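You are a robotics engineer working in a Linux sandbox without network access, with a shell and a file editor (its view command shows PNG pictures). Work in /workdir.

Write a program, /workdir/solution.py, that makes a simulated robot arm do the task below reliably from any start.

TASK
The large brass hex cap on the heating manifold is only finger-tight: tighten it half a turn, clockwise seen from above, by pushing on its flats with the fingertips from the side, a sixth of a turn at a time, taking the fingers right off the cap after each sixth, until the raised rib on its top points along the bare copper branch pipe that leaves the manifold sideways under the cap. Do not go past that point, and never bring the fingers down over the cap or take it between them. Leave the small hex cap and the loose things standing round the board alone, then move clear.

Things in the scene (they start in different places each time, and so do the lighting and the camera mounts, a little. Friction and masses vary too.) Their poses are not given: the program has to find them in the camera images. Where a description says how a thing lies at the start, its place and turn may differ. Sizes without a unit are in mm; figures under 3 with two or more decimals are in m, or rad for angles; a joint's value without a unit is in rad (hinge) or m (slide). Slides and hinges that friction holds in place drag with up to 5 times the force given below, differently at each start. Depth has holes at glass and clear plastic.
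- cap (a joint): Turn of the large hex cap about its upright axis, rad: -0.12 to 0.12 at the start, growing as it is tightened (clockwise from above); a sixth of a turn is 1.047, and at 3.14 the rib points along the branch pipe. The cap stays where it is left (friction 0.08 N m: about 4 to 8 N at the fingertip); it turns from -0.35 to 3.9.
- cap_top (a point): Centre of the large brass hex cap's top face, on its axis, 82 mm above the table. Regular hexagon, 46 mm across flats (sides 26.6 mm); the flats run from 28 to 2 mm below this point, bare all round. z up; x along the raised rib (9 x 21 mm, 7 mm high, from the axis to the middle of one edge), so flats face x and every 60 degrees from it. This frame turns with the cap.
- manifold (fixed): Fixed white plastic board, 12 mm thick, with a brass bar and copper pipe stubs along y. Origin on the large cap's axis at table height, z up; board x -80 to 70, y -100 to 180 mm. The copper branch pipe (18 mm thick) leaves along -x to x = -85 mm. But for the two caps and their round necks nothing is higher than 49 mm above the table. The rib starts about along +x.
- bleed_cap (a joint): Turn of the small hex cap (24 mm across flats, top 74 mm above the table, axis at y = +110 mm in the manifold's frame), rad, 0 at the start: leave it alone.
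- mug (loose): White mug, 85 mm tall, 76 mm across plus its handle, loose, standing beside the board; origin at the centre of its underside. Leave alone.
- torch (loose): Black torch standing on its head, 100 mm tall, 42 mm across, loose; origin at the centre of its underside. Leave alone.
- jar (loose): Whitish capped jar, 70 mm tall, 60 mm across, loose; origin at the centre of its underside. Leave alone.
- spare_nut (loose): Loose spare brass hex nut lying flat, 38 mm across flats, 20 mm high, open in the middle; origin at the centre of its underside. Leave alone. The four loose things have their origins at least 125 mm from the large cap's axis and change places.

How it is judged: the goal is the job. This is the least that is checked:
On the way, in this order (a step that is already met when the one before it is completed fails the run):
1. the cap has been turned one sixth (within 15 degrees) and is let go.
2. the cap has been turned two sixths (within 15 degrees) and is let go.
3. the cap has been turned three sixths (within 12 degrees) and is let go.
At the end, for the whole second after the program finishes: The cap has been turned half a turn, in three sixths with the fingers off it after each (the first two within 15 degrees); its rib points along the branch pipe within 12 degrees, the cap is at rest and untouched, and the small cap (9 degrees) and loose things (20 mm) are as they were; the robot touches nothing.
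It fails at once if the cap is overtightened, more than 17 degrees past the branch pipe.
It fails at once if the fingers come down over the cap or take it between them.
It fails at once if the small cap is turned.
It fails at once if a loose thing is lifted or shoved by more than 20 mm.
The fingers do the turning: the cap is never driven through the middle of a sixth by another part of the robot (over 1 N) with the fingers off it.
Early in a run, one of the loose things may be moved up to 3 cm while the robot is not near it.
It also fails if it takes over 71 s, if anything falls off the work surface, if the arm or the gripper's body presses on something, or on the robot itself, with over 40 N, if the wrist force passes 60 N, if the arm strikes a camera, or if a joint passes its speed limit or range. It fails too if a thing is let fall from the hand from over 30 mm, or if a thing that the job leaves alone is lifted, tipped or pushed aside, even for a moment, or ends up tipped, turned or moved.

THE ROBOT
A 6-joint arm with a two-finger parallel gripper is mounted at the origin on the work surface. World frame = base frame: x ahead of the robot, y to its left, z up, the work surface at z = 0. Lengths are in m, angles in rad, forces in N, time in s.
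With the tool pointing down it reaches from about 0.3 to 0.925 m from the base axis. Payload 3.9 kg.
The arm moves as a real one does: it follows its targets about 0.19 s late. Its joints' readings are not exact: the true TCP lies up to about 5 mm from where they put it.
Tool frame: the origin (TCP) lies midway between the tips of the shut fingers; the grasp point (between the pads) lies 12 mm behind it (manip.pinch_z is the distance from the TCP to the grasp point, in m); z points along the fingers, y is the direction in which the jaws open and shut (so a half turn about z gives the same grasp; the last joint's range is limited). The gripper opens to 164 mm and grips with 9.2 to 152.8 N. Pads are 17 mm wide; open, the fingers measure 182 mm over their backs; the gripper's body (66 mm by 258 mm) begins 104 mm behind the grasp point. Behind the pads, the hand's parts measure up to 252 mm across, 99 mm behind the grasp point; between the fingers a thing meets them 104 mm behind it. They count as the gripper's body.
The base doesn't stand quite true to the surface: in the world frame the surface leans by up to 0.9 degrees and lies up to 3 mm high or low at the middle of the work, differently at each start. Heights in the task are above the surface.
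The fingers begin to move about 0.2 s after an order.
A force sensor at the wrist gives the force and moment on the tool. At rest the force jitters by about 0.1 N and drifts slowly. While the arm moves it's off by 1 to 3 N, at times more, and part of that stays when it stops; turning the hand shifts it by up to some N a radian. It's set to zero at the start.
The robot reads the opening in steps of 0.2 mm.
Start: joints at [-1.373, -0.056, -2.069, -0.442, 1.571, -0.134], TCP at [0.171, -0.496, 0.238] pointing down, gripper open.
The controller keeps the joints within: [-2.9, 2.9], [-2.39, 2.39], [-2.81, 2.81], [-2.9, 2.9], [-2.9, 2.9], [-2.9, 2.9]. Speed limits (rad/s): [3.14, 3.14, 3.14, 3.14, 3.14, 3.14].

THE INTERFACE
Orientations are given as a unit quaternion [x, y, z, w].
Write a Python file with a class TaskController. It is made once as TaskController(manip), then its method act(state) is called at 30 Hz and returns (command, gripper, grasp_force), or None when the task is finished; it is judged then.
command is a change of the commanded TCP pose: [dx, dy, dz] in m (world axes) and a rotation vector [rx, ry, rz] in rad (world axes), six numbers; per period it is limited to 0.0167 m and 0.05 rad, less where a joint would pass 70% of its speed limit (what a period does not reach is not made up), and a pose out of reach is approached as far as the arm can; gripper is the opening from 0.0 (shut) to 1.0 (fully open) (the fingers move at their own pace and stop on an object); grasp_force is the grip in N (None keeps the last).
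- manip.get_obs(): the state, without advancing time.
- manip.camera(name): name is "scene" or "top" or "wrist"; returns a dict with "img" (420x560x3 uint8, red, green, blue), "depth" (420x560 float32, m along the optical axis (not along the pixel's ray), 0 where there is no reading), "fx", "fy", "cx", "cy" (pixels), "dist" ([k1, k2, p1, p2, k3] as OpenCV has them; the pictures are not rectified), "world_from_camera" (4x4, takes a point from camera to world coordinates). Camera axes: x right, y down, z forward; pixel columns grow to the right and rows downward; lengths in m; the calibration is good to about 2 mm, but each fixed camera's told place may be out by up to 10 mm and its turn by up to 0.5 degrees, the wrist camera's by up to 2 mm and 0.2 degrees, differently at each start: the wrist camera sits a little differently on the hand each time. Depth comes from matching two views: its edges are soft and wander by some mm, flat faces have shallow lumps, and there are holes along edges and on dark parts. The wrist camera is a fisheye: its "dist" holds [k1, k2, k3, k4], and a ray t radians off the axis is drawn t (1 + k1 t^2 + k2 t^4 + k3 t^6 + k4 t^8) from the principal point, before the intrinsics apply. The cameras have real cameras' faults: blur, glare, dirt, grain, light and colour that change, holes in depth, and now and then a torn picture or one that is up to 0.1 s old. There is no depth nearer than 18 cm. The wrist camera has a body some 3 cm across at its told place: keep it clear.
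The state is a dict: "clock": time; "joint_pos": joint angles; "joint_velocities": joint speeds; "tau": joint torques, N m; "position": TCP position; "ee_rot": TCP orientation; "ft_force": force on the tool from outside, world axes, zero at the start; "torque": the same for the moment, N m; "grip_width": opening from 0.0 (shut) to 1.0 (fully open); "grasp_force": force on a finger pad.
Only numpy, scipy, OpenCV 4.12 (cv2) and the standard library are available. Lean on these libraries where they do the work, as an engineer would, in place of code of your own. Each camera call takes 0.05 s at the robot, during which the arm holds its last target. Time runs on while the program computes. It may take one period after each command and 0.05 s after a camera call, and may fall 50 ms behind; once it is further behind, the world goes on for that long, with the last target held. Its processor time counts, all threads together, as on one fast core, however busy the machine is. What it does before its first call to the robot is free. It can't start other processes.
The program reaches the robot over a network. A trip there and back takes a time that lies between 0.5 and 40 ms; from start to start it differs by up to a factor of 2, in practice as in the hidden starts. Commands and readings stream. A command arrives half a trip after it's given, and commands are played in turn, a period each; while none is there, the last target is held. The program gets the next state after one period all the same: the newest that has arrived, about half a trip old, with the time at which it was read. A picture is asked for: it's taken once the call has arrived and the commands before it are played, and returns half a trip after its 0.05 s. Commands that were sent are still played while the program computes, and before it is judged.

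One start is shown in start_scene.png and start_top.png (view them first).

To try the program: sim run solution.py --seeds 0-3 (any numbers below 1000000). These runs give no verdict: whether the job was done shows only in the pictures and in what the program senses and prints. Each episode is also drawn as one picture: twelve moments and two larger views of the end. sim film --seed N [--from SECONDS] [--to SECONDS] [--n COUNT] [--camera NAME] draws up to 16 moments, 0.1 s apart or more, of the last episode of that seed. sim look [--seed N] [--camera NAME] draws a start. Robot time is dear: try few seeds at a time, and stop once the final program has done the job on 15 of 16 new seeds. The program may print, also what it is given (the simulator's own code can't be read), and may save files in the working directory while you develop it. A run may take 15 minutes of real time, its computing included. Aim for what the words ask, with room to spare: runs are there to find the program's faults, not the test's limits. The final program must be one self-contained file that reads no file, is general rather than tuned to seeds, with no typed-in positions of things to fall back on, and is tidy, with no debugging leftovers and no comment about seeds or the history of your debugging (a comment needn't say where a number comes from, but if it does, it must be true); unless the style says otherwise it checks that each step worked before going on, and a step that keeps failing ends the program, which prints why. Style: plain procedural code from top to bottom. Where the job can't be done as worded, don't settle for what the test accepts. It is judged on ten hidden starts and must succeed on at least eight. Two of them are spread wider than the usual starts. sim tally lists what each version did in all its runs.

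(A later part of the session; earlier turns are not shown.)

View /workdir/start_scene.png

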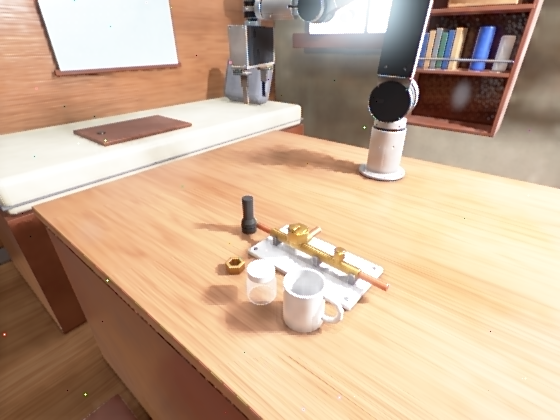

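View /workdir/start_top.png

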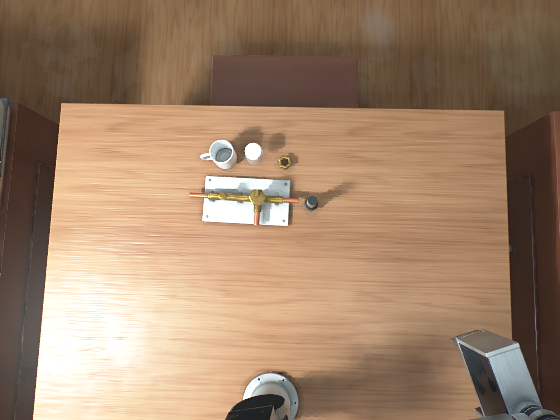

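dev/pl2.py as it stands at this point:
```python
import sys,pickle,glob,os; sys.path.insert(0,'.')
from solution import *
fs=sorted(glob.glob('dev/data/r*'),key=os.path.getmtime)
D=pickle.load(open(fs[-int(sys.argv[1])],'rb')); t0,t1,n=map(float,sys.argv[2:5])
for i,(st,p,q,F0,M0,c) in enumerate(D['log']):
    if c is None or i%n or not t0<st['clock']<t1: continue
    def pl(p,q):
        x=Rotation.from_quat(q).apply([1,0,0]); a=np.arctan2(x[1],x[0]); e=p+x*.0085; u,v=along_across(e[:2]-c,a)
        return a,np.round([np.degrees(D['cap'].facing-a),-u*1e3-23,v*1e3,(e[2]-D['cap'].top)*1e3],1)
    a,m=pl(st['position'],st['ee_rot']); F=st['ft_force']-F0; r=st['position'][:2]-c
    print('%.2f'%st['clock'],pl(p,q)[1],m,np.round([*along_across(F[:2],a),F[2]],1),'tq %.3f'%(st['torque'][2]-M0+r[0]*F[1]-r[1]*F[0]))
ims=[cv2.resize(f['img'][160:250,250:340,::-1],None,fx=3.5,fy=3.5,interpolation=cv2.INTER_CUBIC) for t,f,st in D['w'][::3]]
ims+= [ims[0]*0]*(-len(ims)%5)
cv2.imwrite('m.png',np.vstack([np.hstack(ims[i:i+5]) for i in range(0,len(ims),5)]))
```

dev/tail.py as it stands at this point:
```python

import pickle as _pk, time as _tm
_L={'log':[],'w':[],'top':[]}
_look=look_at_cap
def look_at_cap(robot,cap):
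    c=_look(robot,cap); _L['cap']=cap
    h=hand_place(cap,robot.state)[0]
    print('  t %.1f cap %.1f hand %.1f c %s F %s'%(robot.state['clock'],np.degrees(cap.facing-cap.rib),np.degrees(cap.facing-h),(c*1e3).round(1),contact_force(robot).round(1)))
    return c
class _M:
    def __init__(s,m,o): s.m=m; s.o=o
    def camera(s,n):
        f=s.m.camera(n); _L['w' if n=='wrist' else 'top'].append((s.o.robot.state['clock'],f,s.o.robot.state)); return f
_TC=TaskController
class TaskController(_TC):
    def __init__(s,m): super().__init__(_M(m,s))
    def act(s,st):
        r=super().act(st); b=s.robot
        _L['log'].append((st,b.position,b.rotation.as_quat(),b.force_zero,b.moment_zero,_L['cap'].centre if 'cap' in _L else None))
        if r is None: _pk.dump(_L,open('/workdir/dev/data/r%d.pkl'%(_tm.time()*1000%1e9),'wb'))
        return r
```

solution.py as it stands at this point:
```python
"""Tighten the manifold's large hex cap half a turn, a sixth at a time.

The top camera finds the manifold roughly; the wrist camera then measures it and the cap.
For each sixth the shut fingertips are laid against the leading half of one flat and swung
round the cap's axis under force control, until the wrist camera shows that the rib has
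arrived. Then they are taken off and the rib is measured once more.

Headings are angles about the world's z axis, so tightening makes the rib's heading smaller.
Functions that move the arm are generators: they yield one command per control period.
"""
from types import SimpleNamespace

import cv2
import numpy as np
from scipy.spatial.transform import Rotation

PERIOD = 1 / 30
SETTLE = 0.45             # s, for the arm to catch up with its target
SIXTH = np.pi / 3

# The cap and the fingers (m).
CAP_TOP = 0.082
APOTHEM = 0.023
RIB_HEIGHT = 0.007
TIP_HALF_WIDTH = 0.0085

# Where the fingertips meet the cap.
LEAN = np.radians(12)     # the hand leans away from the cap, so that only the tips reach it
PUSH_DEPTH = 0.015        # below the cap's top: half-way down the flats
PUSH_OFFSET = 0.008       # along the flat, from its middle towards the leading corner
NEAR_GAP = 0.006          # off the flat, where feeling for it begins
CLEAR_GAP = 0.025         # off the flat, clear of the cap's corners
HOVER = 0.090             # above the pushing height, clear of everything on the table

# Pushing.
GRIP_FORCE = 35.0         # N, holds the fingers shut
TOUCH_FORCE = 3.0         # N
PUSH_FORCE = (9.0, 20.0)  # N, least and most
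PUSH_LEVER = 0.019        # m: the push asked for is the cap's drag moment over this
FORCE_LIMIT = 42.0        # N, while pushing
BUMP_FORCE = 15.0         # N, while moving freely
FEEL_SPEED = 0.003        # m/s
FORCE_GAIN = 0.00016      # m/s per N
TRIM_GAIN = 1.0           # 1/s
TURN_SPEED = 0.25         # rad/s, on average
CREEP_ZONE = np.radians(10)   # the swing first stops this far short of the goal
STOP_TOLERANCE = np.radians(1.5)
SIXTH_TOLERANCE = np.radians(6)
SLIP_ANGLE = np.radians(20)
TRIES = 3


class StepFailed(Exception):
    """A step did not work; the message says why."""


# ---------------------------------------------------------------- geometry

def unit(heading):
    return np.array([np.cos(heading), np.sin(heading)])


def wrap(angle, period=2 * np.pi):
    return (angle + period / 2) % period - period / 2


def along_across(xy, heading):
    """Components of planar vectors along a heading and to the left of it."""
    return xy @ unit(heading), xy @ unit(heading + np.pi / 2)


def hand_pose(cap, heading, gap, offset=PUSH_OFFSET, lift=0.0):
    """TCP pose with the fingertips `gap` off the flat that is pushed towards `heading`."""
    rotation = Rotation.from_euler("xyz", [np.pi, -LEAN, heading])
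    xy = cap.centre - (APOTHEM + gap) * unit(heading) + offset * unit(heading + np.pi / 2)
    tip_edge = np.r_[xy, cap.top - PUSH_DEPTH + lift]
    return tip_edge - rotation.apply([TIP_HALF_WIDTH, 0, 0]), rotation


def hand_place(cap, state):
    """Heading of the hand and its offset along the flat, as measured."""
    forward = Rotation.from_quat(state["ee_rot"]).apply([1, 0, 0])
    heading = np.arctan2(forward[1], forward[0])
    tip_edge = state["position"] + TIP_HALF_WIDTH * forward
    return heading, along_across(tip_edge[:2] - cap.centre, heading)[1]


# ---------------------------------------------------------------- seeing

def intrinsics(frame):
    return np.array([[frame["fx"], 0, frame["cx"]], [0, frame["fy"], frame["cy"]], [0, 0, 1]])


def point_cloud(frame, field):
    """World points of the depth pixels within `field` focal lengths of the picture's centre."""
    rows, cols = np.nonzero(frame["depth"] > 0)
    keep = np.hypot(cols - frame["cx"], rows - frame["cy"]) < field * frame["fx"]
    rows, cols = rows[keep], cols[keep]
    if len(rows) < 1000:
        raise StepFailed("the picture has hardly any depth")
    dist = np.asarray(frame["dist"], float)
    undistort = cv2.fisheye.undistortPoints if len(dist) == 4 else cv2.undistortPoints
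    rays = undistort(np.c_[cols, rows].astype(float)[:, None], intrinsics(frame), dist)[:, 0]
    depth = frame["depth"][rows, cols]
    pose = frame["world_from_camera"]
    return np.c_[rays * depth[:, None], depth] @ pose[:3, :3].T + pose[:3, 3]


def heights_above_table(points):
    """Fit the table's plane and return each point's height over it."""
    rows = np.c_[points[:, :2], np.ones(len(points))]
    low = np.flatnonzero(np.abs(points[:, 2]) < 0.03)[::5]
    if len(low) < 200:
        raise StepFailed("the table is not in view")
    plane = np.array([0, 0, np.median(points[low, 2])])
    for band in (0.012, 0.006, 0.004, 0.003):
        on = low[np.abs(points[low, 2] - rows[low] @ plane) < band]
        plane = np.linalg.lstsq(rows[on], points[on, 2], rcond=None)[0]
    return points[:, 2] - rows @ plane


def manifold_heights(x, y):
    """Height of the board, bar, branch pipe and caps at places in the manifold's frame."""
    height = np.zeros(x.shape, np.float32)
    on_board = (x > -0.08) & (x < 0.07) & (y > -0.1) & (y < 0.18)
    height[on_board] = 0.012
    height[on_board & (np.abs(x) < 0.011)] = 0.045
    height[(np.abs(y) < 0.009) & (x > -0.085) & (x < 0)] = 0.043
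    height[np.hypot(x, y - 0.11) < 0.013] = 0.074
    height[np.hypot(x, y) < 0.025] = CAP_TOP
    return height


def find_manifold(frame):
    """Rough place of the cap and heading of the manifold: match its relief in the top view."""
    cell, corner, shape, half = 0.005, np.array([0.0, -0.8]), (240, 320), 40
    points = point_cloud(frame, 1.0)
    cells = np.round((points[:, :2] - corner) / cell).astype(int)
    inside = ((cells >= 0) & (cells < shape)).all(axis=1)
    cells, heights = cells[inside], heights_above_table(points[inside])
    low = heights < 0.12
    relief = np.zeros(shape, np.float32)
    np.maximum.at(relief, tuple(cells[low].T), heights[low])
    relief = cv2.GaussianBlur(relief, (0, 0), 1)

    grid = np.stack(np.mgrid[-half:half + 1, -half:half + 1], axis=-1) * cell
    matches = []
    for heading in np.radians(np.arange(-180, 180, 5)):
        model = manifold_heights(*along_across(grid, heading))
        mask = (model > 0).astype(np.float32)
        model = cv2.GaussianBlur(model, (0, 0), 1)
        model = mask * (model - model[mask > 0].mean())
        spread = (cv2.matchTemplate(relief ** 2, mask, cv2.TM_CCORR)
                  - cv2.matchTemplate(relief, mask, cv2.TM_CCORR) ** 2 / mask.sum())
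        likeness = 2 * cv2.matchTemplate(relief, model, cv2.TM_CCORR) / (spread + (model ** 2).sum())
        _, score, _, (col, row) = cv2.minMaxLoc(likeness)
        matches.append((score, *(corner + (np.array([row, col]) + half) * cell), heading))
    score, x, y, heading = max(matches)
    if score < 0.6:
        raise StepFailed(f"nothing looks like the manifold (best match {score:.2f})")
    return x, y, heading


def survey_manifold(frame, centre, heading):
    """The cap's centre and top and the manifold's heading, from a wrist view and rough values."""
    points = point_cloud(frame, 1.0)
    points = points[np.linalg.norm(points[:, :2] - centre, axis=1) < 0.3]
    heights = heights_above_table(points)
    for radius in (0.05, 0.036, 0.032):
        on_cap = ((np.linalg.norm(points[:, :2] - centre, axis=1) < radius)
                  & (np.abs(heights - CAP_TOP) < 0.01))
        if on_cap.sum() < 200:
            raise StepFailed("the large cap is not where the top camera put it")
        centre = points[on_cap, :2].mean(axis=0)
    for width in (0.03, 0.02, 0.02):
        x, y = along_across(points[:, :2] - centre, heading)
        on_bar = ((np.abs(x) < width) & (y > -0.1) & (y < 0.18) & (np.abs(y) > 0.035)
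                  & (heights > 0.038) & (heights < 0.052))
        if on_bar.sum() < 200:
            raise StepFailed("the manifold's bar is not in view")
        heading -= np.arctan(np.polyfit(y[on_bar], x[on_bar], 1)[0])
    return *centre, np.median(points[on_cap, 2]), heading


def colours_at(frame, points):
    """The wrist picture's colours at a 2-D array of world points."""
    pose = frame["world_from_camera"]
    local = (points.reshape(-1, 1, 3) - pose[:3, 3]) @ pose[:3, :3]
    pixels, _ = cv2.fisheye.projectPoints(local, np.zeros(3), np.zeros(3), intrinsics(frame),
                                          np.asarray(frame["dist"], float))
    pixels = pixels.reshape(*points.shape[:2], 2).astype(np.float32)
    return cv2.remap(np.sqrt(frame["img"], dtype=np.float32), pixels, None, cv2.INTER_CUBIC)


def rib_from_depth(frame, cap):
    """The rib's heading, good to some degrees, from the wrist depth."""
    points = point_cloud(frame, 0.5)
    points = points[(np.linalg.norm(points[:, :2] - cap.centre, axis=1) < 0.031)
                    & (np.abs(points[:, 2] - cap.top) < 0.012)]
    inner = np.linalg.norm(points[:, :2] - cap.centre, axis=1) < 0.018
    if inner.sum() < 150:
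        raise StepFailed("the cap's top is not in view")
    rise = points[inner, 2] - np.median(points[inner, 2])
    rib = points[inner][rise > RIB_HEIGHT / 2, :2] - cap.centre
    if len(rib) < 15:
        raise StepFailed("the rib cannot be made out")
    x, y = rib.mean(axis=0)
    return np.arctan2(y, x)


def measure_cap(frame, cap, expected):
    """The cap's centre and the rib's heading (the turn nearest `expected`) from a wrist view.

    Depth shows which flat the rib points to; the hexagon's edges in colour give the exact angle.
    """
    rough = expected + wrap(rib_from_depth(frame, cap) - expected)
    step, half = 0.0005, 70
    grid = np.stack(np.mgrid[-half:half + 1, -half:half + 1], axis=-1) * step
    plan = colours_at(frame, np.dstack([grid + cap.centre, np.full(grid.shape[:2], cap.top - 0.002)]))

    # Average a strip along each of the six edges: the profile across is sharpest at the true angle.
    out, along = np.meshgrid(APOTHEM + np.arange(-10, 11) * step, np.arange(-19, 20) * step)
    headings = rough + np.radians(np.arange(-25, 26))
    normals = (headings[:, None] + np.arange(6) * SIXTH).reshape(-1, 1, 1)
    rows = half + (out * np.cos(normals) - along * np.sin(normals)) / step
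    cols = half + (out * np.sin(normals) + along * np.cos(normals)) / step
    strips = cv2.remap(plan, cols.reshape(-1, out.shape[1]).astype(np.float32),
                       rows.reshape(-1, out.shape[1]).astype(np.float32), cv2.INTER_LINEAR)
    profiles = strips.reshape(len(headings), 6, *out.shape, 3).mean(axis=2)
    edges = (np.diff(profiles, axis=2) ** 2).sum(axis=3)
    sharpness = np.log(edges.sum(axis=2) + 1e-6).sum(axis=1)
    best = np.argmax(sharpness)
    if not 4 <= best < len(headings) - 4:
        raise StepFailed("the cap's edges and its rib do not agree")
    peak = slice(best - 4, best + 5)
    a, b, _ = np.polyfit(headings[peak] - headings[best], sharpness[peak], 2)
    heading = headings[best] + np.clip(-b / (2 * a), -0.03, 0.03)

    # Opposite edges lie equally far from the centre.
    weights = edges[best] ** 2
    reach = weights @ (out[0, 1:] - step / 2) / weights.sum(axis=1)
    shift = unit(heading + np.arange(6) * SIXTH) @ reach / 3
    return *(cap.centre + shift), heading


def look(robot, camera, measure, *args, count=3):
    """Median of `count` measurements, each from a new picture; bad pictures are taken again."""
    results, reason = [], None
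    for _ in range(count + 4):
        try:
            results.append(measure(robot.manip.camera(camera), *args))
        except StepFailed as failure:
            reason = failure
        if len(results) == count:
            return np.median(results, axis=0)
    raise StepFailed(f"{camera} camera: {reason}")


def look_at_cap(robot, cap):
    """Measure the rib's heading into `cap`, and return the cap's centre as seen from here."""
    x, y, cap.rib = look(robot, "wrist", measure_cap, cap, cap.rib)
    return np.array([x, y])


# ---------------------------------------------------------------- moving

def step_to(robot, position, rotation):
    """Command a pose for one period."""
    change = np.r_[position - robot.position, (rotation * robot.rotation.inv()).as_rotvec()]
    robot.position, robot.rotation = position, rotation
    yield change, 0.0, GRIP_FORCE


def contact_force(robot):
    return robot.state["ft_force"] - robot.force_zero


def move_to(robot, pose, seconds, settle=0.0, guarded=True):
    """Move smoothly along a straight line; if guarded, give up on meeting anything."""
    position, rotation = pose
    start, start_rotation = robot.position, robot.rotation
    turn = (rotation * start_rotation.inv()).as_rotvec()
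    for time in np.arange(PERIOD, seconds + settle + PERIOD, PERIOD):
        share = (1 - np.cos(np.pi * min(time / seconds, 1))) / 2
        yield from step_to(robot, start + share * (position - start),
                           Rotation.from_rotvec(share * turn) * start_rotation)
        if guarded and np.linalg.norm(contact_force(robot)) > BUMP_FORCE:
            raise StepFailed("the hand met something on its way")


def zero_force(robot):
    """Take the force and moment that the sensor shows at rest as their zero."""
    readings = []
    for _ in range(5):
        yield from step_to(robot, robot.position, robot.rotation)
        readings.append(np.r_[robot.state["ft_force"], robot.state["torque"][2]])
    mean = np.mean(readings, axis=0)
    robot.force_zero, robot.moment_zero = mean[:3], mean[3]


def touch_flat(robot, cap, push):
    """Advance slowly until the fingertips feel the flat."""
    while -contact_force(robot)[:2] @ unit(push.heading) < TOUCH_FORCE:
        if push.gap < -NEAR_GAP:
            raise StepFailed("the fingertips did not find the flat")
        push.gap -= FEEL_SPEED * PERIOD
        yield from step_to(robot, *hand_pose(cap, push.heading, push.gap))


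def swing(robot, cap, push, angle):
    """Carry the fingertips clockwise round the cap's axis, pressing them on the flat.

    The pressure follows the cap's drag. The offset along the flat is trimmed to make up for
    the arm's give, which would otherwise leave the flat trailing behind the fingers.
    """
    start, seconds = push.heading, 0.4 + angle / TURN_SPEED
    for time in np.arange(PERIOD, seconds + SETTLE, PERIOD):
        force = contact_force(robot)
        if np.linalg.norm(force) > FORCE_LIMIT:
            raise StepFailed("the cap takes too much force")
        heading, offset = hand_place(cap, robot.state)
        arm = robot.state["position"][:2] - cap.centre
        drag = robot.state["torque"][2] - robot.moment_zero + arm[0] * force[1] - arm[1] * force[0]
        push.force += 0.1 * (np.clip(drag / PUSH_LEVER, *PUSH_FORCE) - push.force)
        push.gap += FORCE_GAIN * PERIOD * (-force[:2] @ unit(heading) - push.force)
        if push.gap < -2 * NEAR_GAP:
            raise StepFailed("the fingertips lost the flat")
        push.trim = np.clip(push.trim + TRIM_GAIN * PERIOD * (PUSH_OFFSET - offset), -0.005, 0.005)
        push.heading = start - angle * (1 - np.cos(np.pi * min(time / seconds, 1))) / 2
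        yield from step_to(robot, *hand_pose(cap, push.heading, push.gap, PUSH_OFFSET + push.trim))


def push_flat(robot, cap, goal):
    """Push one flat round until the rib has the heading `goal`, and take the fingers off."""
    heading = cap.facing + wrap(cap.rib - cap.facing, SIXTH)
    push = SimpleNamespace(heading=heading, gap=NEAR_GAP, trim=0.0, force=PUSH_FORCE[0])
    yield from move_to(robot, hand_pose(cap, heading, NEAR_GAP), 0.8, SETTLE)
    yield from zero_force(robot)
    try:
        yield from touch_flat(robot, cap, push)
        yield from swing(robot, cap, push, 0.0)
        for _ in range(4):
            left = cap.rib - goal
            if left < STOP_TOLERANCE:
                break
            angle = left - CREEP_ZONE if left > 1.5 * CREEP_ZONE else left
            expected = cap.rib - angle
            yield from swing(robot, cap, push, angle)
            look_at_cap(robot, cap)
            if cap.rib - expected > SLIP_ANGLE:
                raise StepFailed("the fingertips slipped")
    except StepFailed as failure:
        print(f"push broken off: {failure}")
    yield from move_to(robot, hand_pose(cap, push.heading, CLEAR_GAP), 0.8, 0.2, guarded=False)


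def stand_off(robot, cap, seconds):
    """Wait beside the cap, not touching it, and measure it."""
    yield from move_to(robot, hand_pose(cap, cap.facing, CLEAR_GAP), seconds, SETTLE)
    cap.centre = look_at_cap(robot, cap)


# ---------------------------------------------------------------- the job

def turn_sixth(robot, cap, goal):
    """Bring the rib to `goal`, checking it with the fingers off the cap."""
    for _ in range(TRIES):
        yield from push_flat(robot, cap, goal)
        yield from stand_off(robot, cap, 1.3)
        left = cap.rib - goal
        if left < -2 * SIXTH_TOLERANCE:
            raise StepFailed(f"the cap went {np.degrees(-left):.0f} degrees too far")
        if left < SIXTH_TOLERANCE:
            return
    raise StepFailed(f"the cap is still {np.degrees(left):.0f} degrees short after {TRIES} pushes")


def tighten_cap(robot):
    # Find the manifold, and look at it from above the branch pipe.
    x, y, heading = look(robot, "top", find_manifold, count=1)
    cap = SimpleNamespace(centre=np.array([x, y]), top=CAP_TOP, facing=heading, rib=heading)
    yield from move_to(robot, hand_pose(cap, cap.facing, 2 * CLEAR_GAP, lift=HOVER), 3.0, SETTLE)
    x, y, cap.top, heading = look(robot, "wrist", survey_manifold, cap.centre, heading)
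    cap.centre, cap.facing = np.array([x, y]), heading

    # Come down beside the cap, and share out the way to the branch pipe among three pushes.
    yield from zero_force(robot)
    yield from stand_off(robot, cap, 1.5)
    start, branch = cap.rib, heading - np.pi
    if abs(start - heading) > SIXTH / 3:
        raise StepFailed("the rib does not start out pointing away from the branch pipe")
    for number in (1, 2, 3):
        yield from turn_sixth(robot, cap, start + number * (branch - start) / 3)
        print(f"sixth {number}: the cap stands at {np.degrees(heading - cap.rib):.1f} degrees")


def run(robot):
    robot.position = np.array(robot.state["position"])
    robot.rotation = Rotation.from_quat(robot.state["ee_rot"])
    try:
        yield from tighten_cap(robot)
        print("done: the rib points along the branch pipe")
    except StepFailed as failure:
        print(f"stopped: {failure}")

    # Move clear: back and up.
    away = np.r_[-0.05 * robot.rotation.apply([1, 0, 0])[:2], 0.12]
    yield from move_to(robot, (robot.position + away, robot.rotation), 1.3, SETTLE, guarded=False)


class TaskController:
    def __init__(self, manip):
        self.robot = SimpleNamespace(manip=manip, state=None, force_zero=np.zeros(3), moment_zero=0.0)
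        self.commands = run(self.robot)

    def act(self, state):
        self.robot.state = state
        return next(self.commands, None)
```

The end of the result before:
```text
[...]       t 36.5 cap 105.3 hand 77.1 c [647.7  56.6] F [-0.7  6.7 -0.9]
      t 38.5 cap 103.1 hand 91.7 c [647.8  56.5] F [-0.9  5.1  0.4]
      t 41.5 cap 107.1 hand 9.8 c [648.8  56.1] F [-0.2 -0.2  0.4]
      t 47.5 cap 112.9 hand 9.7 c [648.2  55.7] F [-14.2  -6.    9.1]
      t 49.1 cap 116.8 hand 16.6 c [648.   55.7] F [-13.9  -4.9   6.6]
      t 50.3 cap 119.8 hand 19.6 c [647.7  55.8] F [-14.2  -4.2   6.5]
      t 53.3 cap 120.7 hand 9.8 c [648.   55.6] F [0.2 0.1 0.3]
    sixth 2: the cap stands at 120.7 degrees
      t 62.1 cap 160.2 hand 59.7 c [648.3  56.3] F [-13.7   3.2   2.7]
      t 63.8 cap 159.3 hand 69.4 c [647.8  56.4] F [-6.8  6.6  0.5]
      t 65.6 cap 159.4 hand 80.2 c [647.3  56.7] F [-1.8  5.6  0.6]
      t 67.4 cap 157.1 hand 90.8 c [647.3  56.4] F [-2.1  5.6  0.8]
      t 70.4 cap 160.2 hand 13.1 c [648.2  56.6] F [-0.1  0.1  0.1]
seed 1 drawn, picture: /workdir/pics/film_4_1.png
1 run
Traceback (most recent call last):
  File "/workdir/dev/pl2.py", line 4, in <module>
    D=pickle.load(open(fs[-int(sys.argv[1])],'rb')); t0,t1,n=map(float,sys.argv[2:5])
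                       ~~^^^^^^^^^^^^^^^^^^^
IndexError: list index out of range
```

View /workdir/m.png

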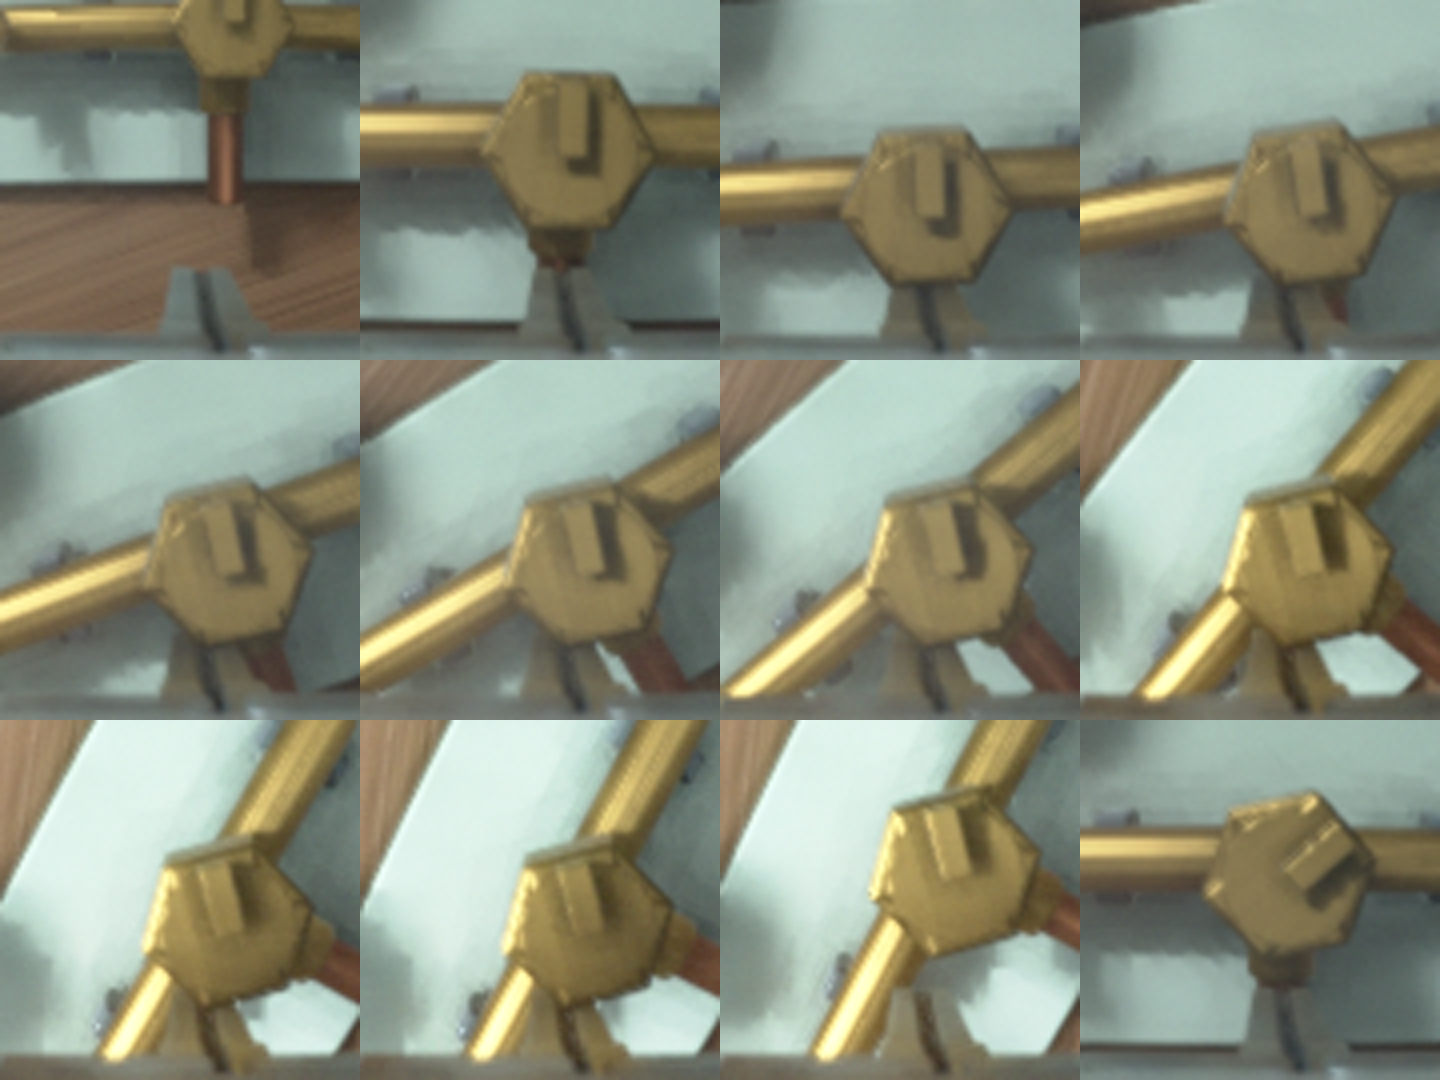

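```bash
cd /workdir; cat > dev/fitc.py <<'E'
import sys,pickle,glob,os; sys.path.insert(0,'.')
from solution import *
D=pickle.load(open(max(glob.glob('dev/data/e*'),key=os.path.getmtime),'rb'))
L=D['log']; b=np.arctan2(D['c'][1],D['c'][0]); Rb=Rotation.from_euler('z',-b)
X=[];F=[]
for i,(tag,st,p,q) in enumerate(L):
    if tag in('turn','probe'):
        X.append(Rb.apply(st['position']-L[i-6][2]-[0,0,.0003])*1e3);F.append(Rb.apply(st['ft_force']))
X=np.array(X);F=np.array(F)
for x,f in list(zip(X,F))[::8]: print(x.round(2),f.round(1))
C=np.linalg.lstsq(F,X,rcond=None)[0].T; print(C.round(3),(X-F@C.T).std(0))
E
python3 dev/fitc.py
```

```text
[-0.05 -0.17 -0.01] [ 0.   0.5 -0. ]
[-0.03 -0.16 -0.  ] [-0.1  0.5  0.1]
[-0.07 -0.14 -0.  ] [ 0.1  0.6 -0. ]
[-0.07 -0.15 -0.01] [-0.1  0.3  0.3]
[-0.07 -0.14 -0.01] [0.2 0.7 0.2]
[-0.07 -0.14 -0.01] [ 0.2  0.3 -0.1]
[-0.13 -0.11 -0.04] [-1.4  1.   1.3]
[-0.64  0.23 -0.14] [-12.6   2.5  11.7]
[-1.    0.45 -0.18] [-19.    3.1  17.4]
[-0.46  0.09 -0.17] [-7.4  2.7  6.3]
[-1.17  0.05 -0.43] [-17.4   4.7  14.5]
[-1.43 -0.35 -0.62] [-15.2   4.3  10.9]
[-1.8  -0.71 -1.22] [-13.4   2.    5.2]
[-2.33 -0.83 -1.67] [-16.8   1.9   7. ]
[-2.53 -0.92 -1.78] [-15.7   1.6   6.5]
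[-2.62 -0.91 -1.86] [-16.    2.6   4.9]
[-2.47 -0.76 -1.87] [-15.5   2.1   4.7]
[-2.62 -0.71 -1.88] [-15.3   2.7   4.9]
[-2.64 -0.57 -1.9 ] [-14.8   3.2   4.5]
[-2.43 -0.32 -1.91] [-14.9   4.2   3.6]
[-2.61 -0.22 -1.91] [-14.6   4.3   4.1]
[-2.65  0.02 -1.94] [-15.2   5.5   4. ]
[-2.34  0.32 -1.96] [-14.4   6.    3.4]
[-2.61  0.48 -1.96] [-13.9   6.4   2.9]
[-2.62  0.73 -1.97] [-13.9   7.    2.9]
[-2.21  1.01 -1.99] [-13.1   7.6   2.7]
[-2.56  1.28 -1.99] [-12.7   8.9   2.1]
[-2.59  1.58 -2.01] [-12.8   7.9   1.8]
[-2.2   1.97 -2.04] [-12.    6.6   1.3]
[-2.41  2.17 -2.05] [-12.5   6.9   1.2]
[[ 0.21  -0.019  0.173]
 [ 0.114  0.348  0.051]
 [ 0.171 -0.021  0.18 ]] [0.14797408 0.42017174 0.07566226]
```

```bash
cd /workdir; python3 - <<'E'
s=open('solution.py').read()
a=s.index("# Pushing."); b=s.index("class StepFailed")
s=s[:a]+'''# Moving (average speeds).
TRAVEL_SPEED = 0.25       # m/s
WRIST_SPEED = 0.75        # rad/s
FEEL_SPEED = 0.004        # m/s, towards the flat
TURN_SPEED = 0.33         # rad/s, of the cap

# Pushing.
GRIP_FORCE = 35.0         # N, holds the fingers shut
TOUCH_FORCE = 3.0         # N
PUSH_FORCE = 22.0         # N, keeps the flat against the fingertips even if the cap is stiff
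FORCE_LIMIT = 42.0        # N, while pushing
BUMP_FORCE = 15.0         # N, while moving freely
PUSH_GAIN = 2.0           # 1/s
# The arm's measured give (m/N): outwards from the base, sideways, up.
GIVE = np.array([[0.21, 0, 0.17], [0, 0.33, 0], [0.17, 0, 0.18]]) * 1e-3

CREEP_ZONE = np.radians(10)       # the swing first stops this far short of the goal
STOP_TOLERANCE = np.radians(2)
SIXTH_TOLERANCE = np.radians(6)
SLIP_ANGLE = np.radians(18)       # the flat trailing the hand by this much has slipped
TRIES = 3


'''+s[b:]
s=s.replace("NEAR_GAP = 0.006 ","NEAR_GAP = 0.005 ").replace("CLEAR_GAP = 0.025 ","CLEAR_GAP = 0.020 ")
s=s.replace("def hand_pose(cap, heading, gap, offset=PUSH_OFFSET, lift=0.0):","def hand_pose(cap, heading, gap, lift=0.0):").replace("+ offset * unit(heading + np.pi / 2)","+ PUSH_OFFSET * unit(heading + np.pi / 2)")
a=s.index("def move_to"); b=s.index("# ---------------------------------------------------------------- the job")
s=s[:a]+'''def eased(seconds, settle):
    """Shares of a move, one per period: smoothly from 0 to 1, then 1 while the arm settles."""
    times = np.arange(PERIOD, seconds + settle + PERIOD, PERIOD)
    return (1 - np.cos(np.pi * np.minimum(times / seconds, 1))) / 2


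def check_free(robot):
    if np.linalg.norm(contact_force(robot)) > BUMP_FORCE:
        raise StepFailed("the hand met something on its way")


def move_to(robot, pose, settle=SETTLE, guarded=True):
    """Move along a straight line; if guarded, give up on meeting anything."""
    start, start_rotation = robot.position, robot.rotation
    shift, turn = pose[0] - start, (pose[1] * start_rotation.inv()).as_rotvec()
    seconds = 0.6 + max(np.linalg.norm(shift) / TRAVEL_SPEED, np.linalg.norm(turn) / WRIST_SPEED)
    for share in eased(seconds, settle):
        yield from step_to(robot, start + share * shift, Rotation.from_rotvec(share * turn) * start_rotation)
        if guarded:
            check_free(robot)


def circle_back(robot, cap, heading):
    """Go round the cap, clear of it, from `heading` to the waiting place."""
    for share in eased(0.3 + abs(cap.facing - heading) / WRIST_SPEED, SETTLE):
        yield from step_to(robot, *hand_pose(cap, heading + share * (cap.facing - heading), CLEAR_GAP))
        check_free(robot)


def zero_force(robot):
    """Take the force that the sensor shows at rest as its zero."""
    readings = []
    for _ in range(4):
        yield from step_to(robot, robot.position, robot.rotation)
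        readings.append(robot.state["ft_force"])
    robot.force_zero = np.mean(readings, axis=0)


def touch_flat(robot, cap, push):
    """Advance slowly until the fingertips feel the flat."""
    while -contact_force(robot)[:2] @ unit(push.heading) < TOUCH_FORCE:
        if push.gap < -1.5 * NEAR_GAP:
            raise StepFailed("the fingertips did not find the flat")
        push.gap -= FEEL_SPEED * PERIOD
        yield from step_to(robot, *hand_pose(cap, push.heading, push.gap))


def swing(robot, cap, push, angle):
    """Carry the fingertips clockwise round the cap's axis, pressing them on the flat.

    The arm is a spring, so the target is set beyond the flat by its give under two loads: one
    into the flat, which holds the pushing force, and one along it, which holds the offset.
    """
    start = push.heading
    outwards = Rotation.from_euler("z", np.arctan2(cap.centre[1], cap.centre[0])).as_matrix()
    give = outwards @ GIVE @ outwards.T
    for share in eased(0.4 + angle / TURN_SPEED, SETTLE):
        force = contact_force(robot)
        heading, offset = hand_place(cap, robot.state)
        push.into += PUSH_GAIN * PERIOD * (PUSH_FORCE + force[:2] @ unit(heading))
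        push.along += PUSH_GAIN * PERIOD * (PUSH_OFFSET - offset) / GIVE[1, 1]
        if np.linalg.norm(force) > FORCE_LIMIT or abs(push.along) > FORCE_LIMIT:
            raise StepFailed("the cap takes too much force")
        if push.into > 2.5 * PUSH_FORCE:
            raise StepFailed("the fingertips lost the flat")
        push.heading = start - share * angle
        load = push.into * unit(push.heading) + push.along * unit(push.heading + np.pi / 2)
        position, rotation = hand_pose(cap, push.heading, push.gap)
        yield from step_to(robot, position + give[:, :2] @ load, rotation)


def push_flat(robot, cap, goal):
    """Push one flat round until the rib has the heading `goal`, and take the fingers off."""
    heading = cap.facing + wrap(cap.rib - cap.facing, SIXTH)
    rib_from_flat = cap.rib - heading
    push = SimpleNamespace(heading=heading, gap=NEAR_GAP, into=0.0, along=0.0)
    yield from move_to(robot, hand_pose(cap, heading, NEAR_GAP), settle=0.3)
    yield from zero_force(robot)
    try:
        yield from touch_flat(robot, cap, push)
        yield from swing(robot, cap, push, 0.0)
        for _ in range(4):
            left = cap.rib - goal
            if left < STOP_TOLERANCE:
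                break
            yield from swing(robot, cap, push, left - CREEP_ZONE if left > 1.5 * CREEP_ZONE else left)
            look_at_cap(robot, cap)
            if cap.rib - rib_from_flat - push.heading > SLIP_ANGLE:
                raise StepFailed("the fingertips slipped")
    except StepFailed as failure:
        print(f"push broken off: {failure}")
    yield from move_to(robot, hand_pose(cap, push.heading, CLEAR_GAP), settle=0.3, guarded=False)
    yield from circle_back(robot, cap, push.heading)


'''+s[b:]
s=s.replace("        yield from stand_off(robot, cap, 1.3)\n","        cap.centre = look_at_cap(robot, cap)\n")
s=s.replace("    yield from stand_off(robot, cap, 1.5)\n","    yield from move_to(robot, hand_pose(cap, cap.facing, CLEAR_GAP))\n    cap.centre = look_at_cap(robot, cap)\n")
s=s.replace("lift=HOVER), 3.0, SETTLE)","lift=HOVER))").replace("robot.rotation), 1.3, SETTLE, guarded","robot.rotation), guarded").replace(", moment_zero=0.0","")
open('solution.py','w').write(s)
E
sed -i 's/b.moment_zero/0/; s/if r is None: _pk/if r is None or st["clock"]>70.9: _pk/' dev/tail.py
cat solution.py dev/tail.py > dev/logged.py; sim run dev/logged.py --seeds 1; python3 dev/pl2.py 1 6 19 4
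```

View /workdir/m.png

```text
seed 1: ran (46.87 s, 0.23 s of it while the program computed)
  peaks (forces smoothed over 0.04 s; joint_speed as a share of its limit): {'wrist_N': 35.46, 'joint_speed': 0.33}
  printed:
      t 6.0 cap -0.3 hand -0.0 c [647.8  55.8] F [-0.1 -0.   0.2]
      t 13.2 cap 54.7 hand 49.6 c [648.9  56.6] F [-17.7  15.2  11.1]
      t 14.6 cap 57.7 hand 54.7 c [648.9  56.4] F [-16.5  18.2  11.9]
      t 15.8 cap 59.2 hand 56.8 c [648.8  56.2] F [-15.5  18.5  12.2]
      t 19.2 cap 56.9 hand 0.0 c [648.4  55.8] F [ 0.1 -0.2  0.1]
    sixth 1: the cap stands at 56.9 degrees
      t 26.4 cap 112.1 hand 49.7 c [648.7  56.4] F [-18.5  15.   10.1]
      t 27.9 cap 119.2 hand 57.5 c [648.7  55.8] F [-16.2  18.3  11.5]
      t 31.3 cap 118.9 hand 0.0 c [647.7  55.7] F [-0.1 -0.2  0.3]
    sixth 2: the cap stands at 118.9 degrees
      t 38.6 cap 170.5 hand 49.8 c [648.5  56.4] F [-17.2  15.1  11.5]
      t 40.2 cap 179.7 hand 59.3 c [648.5  55.8] F [-14.7  18.5  12.4]
      t 43.6 cap 179.1 hand 0.0 c [647.9  55.8] F [ 0.5 -0.1 -0.1]
    sixth 3: the cap stands at 179.1 degrees
    done: the rib points along the branch pipe
seed 1 drawn, picture: /workdir/pics/film_5_1.png
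1 run
6.28 [ -0.   21.    9.3 -15. ] [ -0.   21.3   9.2 -14.6] [-0.1 -0.1  0.3] tq 0.011
6.41 [ -0.1  18.    9.1 -15. ] [ -0.   21.2   9.2 -14.6] [-0.3  0.1  0.3] tq -0.002
6.54 [ -0.1  13.2   8.7 -15. ] [ -0.   19.5   9.2 -14.3] [-0.2  0.4  0.3] tq -0.002
6.67 [ -0.2   8.4   8.3 -15. ] [ -0.1  16.2   8.9 -14.5] [-0.3 -0.4  0.2] tq 0.031
6.81 [ -0.3   5.4   8.  -15. ] [ -0.2  11.7   8.5 -14.6] [ 0.1  0.3 -0.6] tq -0.001
6.94 [ -0.3   5.    8.  -15. ] [ -0.2   7.7   8.1 -14.6] [0.1 0.3 0.3] tq -0.004
7.08 [ -0.3   5.    8.  -15. ] [ -0.3   5.7   7.9 -14.7] [ 0.4 -0.   0.4] tq 0.008
7.21 [ -0.3   5.    8.  -15. ] [ -0.3   5.1   7.9 -14.7] [ 0.1 -0.2  0. ] tq 0.005
7.34 [ -0.3   4.9   8.  -15. ] [ -0.3   5.    7.9 -14.7] [-0.1  0.1  0.1] tq -0.003
7.47 [ -0.3   4.3   8.  -15. ] [ -0.3   4.9   7.9 -14.7] [-0.1  0.   0.2] tq 0.003
7.61 [ -0.3   3.8   8.  -15. ] [ -0.3   4.6   7.9 -14.7] [-0.2  0.1 -0. ] tq 0.005
7.74 [ -0.3   3.3   8.  -15. ] [ -0.3   4.1   7.9 -14.7] [ 0.1 -0.   0.4] tq 0.000
7.88 [ -0.3   2.7   8.  -15. ] [ -0.3   3.6   7.9 -14.7] [0.1 0.2 0.1] tq -0.002
8.01 [ -0.3   2.2   8.  -15. ] [ -0.3   3.    7.9 -14.7] [0.  0.2 0.3] tq -0.004
8.14 [ -0.3   1.7   8.  -15. ] [ -0.3   2.5   7.9 -14.7] [0.2 0.2 0.3] tq -0.000
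8.28 [ -0.3   1.1   8.  -15. ] [ -0.3   2.    7.9 -14.7] [-0.2  0.2  0.2] tq 0.006
8.41 [ -0.3   0.6   8.  -15. ] [ -0.3   1.5   7.9 -14.7] [0.1 0.2 0.3] tq -0.004
8.54 [ -0.3   0.1   8.  -15. ] [ -0.3   0.9   7.9 -14.7] [-0.2  0.3 -0. ] tq -0.007
8.68 [ -0.3  -0.5   8.  -15. ] [ -0.3   0.4   7.9 -14.7] [-0.2  0.1 -0. ] tq 0.002
8.81 [ -0.3  -1.    8.  -15. ] [ -0.3  -0.1   7.9 -14.7] [-0.9  0.1  0.5] tq -0.006
8.94 [ -0.3  -1.9   7.9 -14.5] [ -0.3  -0.4   7.9 -14.9] [-6.9 -1.3  4.8] tq -0.021
9.07 [ -0.3  -2.6   7.8 -14. ] [ -0.3  -0.6   7.9 -14.9] [-14.1  -3.   10.4] tq -0.048
9.21 [ -0.3  -2.7   7.7 -13.9] [ -0.3  -0.7   8.  -15.1] [-22.5  -4.9  18.5] tq -0.068
9.34 [ -0.3  -2.5   7.8 -14.1] [ -0.3  -0.8   8.  -15.1] [-26.7  -5.9  21.6] tq -0.082
9.47 [ -0.3  -2.2   7.8 -14.3] [ -0.3  -0.8   8.  -15.1] [-26.7  -5.9  21.8] tq -0.086
9.61 [ -0.3  -1.9   7.9 -14.5] [ -0.3  -0.8   8.  -15.1] [-26.8  -5.8  21.7] tq -0.086
9.74 [ -0.3  -1.6   7.9 -14.7] [ -0.3  -0.8   8.  -15.1] [-26.8  -5.9  21.8] tq -0.090
9.88 [  0.1  -1.3   8.  -14.9] [ -0.3  -0.8   8.  -15.1] [-27.3  -6.1  20.2] tq -0.090
10.01 [  0.9  -1.    8.1 -15.1] [ -0.2  -0.8   8.  -15. ] [-25.   -6.   18.1] tq -0.080
10.14 [  2.2  -1.    8.1 -15. ] [  0.3  -0.6   7.7 -15. ] [-19.5  -5.6  14.9] tq -0.071
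10.28 [  3.9  -1.3   8.2 -14.8] [  1.3  -0.5   7.4 -15. ] [-18.4  -6.7  15.7] tq -0.090
10.41 [  6.   -1.4   8.3 -14.7] [  2.6  -0.5   7.1 -15.1] [-21.   -8.2  17.3] tq -0.112
10.54 [  8.4  -1.4   8.5 -14.6] [  4.4  -0.5   7.2 -15.1] [-20.7  -8.7  15.6] tq -0.132
10.68 [ 11.1  -1.5   8.6 -14.5] [  6.6  -0.5   7.3 -15.1] [-20.5  -9.4  15.6] tq -0.148
10.81 [ 14.2  -1.6   8.7 -14.4] [  9.1  -0.5   7.5 -15.1] [-20.3  -9.2  14.8] tq -0.194
10.94 [ 17.4  -1.7   8.7 -14.2] [ 11.9  -0.5   7.6 -15.1] [-19.4  -9.2  15. ] tq -0.240
11.07 [ 20.7  -2.    8.7 -14.1] [ 14.9  -0.5   7.7 -15.1] [-19.5 -10.7  14.6] tq -0.219
11.21 [ 24.1  -2.2   8.7 -14. ] [ 18.1  -0.5   7.8 -15.1] [-18.5 -10.8  13.6] tq -0.260
11.34 [ 27.6  -2.5   8.7 -13.9] [ 21.4  -0.5   7.9 -15.1] [-19.  -10.1  12.9] tq -0.283
11.47 [ 30.9  -2.9   8.6 -13.8] [ 24.8  -0.6   8.  -15.1] [-17.7 -11.1  11.6] tq -0.289
11.61 [ 34.2  -3.2   8.5 -13.8] [ 28.2  -0.6   8.1 -15.1] [-18.6 -11.8  11.6] tq -0.271
11.74 [ 37.3  -3.6   8.5 -13.7] [ 31.6  -0.6   8.1 -15.1] [-17.7 -11.4  11.8] tq -0.292
11.88 [ 40.2  -3.9   8.4 -13.7] [ 34.8  -0.6   8.1 -15.1] [-18.9 -11.9  11.9] tq -0.285
12.01 [ 42.7  -4.3   8.3 -13.7] [ 37.8  -0.6   8.2 -15.1] [-17.5 -11.2  11. ] tq -0.323
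12.14 [ 44.9  -4.7   8.3 -13.8] [ 40.5  -0.6   8.2 -15.2] [-19.3 -11.   10.8] tq -0.315
12.28 [ 46.8  -4.9   8.3 -13.8] [ 43.   -0.6   8.2 -15.2] [-19.6 -11.2  10.8] tq -0.308
12.41 [ 48.2  -5.2   8.2 -13.8] [ 45.1  -0.6   8.2 -15.2] [-19.4 -11.6  11.5] tq -0.294
12.54 [ 49.2  -5.4   8.2 -13.9] [ 46.8  -0.7   8.2 -15.2] [-20.  -11.5  11.4] tq -0.297
12.68 [ 49.7  -5.6   8.2 -13.9] [ 48.1  -0.7   8.2 -15.2] [-20.4 -11.1  11.7] tq -0.294
12.81 [ 49.8  -5.7   8.1 -13.9] [ 49.   -0.7   8.2 -15.2] [-20.6 -11.2  10.9] tq -0.290
12.94 [ 49.8  -5.9   8.1 -13.9] [ 49.4  -0.7   8.2 -15.2] [-20.7 -10.7  11. ] tq -0.290
13.07 [ 49.8  -6.    8.  -13.9] [ 49.6  -0.7   8.2 -15.2] [-20.8 -10.9  11. ] tq -0.289
13.21 [ 49.8  -6.1   8.  -13.9] [ 49.6  -0.7   8.2 -15.2] [-20.7 -11.   11.2] tq -0.279
13.57 [ 50.3  -6.2   7.9 -14. ] [ 49.6  -0.7   8.2 -15.2] [-20.7 -11.   11.1] tq -0.280
13.71 [ 51.6  -6.4   7.9 -14. ] [ 49.8  -0.7   8.2 -15.2] [-21.  -11.1  11.2] tq -0.274
13.84 [ 53.1  -6.5   7.9 -14.1] [ 50.5  -0.7   8.2 -15.2] [-21.7 -10.8  11.2] tq -0.278
13.97 [ 54.4  -6.5   7.9 -14.2] [ 51.8  -0.7   8.2 -15.2] [-22.6 -10.8  12.2] tq -0.265
14.11 [ 54.9  -6.5   7.9 -14.3] [ 53.2  -0.7   8.2 -15.2] [-22.  -10.7  12.1] tq -0.273
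14.24 [ 54.9  -6.5   7.9 -14.3] [ 54.2  -0.7   8.2 -15.2] [-22.  -10.6  12.3] tq -0.264
14.38 [ 54.9  -6.5   7.8 -14.3] [ 54.6  -0.7   8.2 -15.2] [-22.  -10.9  12. ] tq -0.263
14.51 [ 54.9  -6.5   7.8 -14.3] [ 54.7  -0.7   8.2 -15.2] [-22.1 -10.8  11.8] tq -0.261
14.88 [ 55.   -6.5   7.8 -14.4] [ 54.7  -0.7   8.1 -15.2] [-22.  -10.7  11.9] tq -0.255
15.01 [ 55.6  -6.5   7.8 -14.4] [ 54.7  -0.7   8.1 -15.2] [-21.7 -10.7  11.9] tq -0.255
15.14 [ 56.4  -6.5   7.8 -14.5] [ 55.   -0.7   8.1 -15.2] [-21.8 -10.9  12.4] tq -0.255
15.28 [ 57.   -6.6   7.8 -14.5] [ 55.7  -0.7   8.1 -15.2] [-22.2 -10.7  11.9] tq -0.256
15.41 [ 57.   -6.6   7.8 -14.5] [ 56.3  -0.7   8.1 -15.2] [-21.6 -10.4  12.4] tq -0.265
15.54 [ 57.   -6.6   7.8 -14.5] [ 56.7  -0.7   8.1 -15.2] [-21.6 -10.6  12.1] tq -0.258
15.68 [ 57.   -6.7   7.7 -14.5] [ 56.8  -0.7   8.1 -15.2] [-21.6 -10.7  12.1] tq -0.252
15.81 [ 57.   -6.5   7.7 -14.5] [ 56.8  -0.7   8.1 -15.2] [-21.7 -10.6  12.2] tq -0.251
16.18 [ 57.   -3.2   7.8 -14.6] [ 56.8  -0.7   8.1 -15.2] [-21.4 -10.8  12.1] tq -0.255
16.31 [ 57.    3.5   7.8 -14.7] [ 56.8  -0.6   8.  -15.1] [-14.8  -5.8   6. ] tq -0.147
16.44 [ 57.   11.3   7.9 -14.8] [ 56.9  -0.    7.7 -14.8] [-0.2 -0.2 -0.6] tq 0.006
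16.57 [ 57.   17.5   8.  -15. ] [ 57.    4.9   7.7 -14.9] [-0.  -0.1 -0.2] tq -0.008
16.71 [ 57.  20.   8. -15.] [ 57.   12.    7.6 -15.4] [-0.  -0.3 -0.2] tq 0.007
16.84 [ 57.  20.   8. -15.] [ 57.   17.2   7.8 -15.2] [-0.3  0.3 -0.4] tq -0.021
16.98 [ 57.  20.   8. -15.] [ 57.   19.1   7.9 -15. ] [ 0.1 -0.3  0.2] tq 0.002
17.11 [ 56.8  20.    8.  -15. ] [ 57.   19.6   8.  -14.8] [ 0.2 -0.2  0.1] tq -0.003
17.24 [ 54.9  20.    8.  -15. ] [ 57.   19.7   8.  -14.7] [ 0.2 -0.1 -0.2] tq -0.008
17.38 [ 51.3  20.    8.  -15. ] [ 56.1  19.6   8.7 -14.1] [ 0.7  0.2 -0.5] tq -0.013
17.51 [ 46.2  20.    8.  -15. ] [ 53.7  19.6   8.5 -14.3] [ 0.6  0.4 -0.6] tq -0.029
17.64 [ 39.9  20.    8.  -15. ] [ 49.7  20.1   8.6 -14.3] [-0.2 -0.4 -0.3] tq 0.017
17.77 [ 32.9  20.    8.  -15. ] [ 44.4  20.1   8.7 -14.4] [ 0.  -0.4 -0. ] tq 0.022
17.91 [ 25.6  20.    8.  -15. ] [ 38.1  20.    8.7 -14.4] [-0.3  0.6 -0.5] tq -0.033
18.04 [ 18.5  20.    8.  -15. ] [ 31.1  19.9   8.7 -14.5] [-0.5  1.  -0.2] tq -0.044
18.18 [ 12.  20.   8. -15.] [ 23.9  19.7   8.7 -14.5] [-0.1  0.5  0.5] tq -0.020
18.31 [  6.6  20.    8.  -15. ] [ 17.1  19.7   8.6 -14.5] [-0.1  0.7 -0.6] tq -0.039
18.44 [  2.7  20.    8.  -15. ] [ 11.   19.6   8.5 -14.5] [-0.3  0.3  0.8] tq -0.010
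18.57 [  0.5  20.    8.  -15. ] [  6.   19.7   8.5 -14.4] [-0.5 -0.6  0. ] tq 0.042
18.71 [ -0.  20.   8. -15.] [  2.5  19.7   8.5 -14.4] [ 0.4 -0.9  0. ] tq 0.050
18.84 [ -0.  20.   8. -15.] [  0.7  19.8   8.4 -14.4] [-0.1  0.2  0.3] tq -0.002
18.98 [ -0.  20.   8. -15.] [  0.2  19.9   8.3 -14.5] [0.2 0.2 0.1] tq -0.007
```

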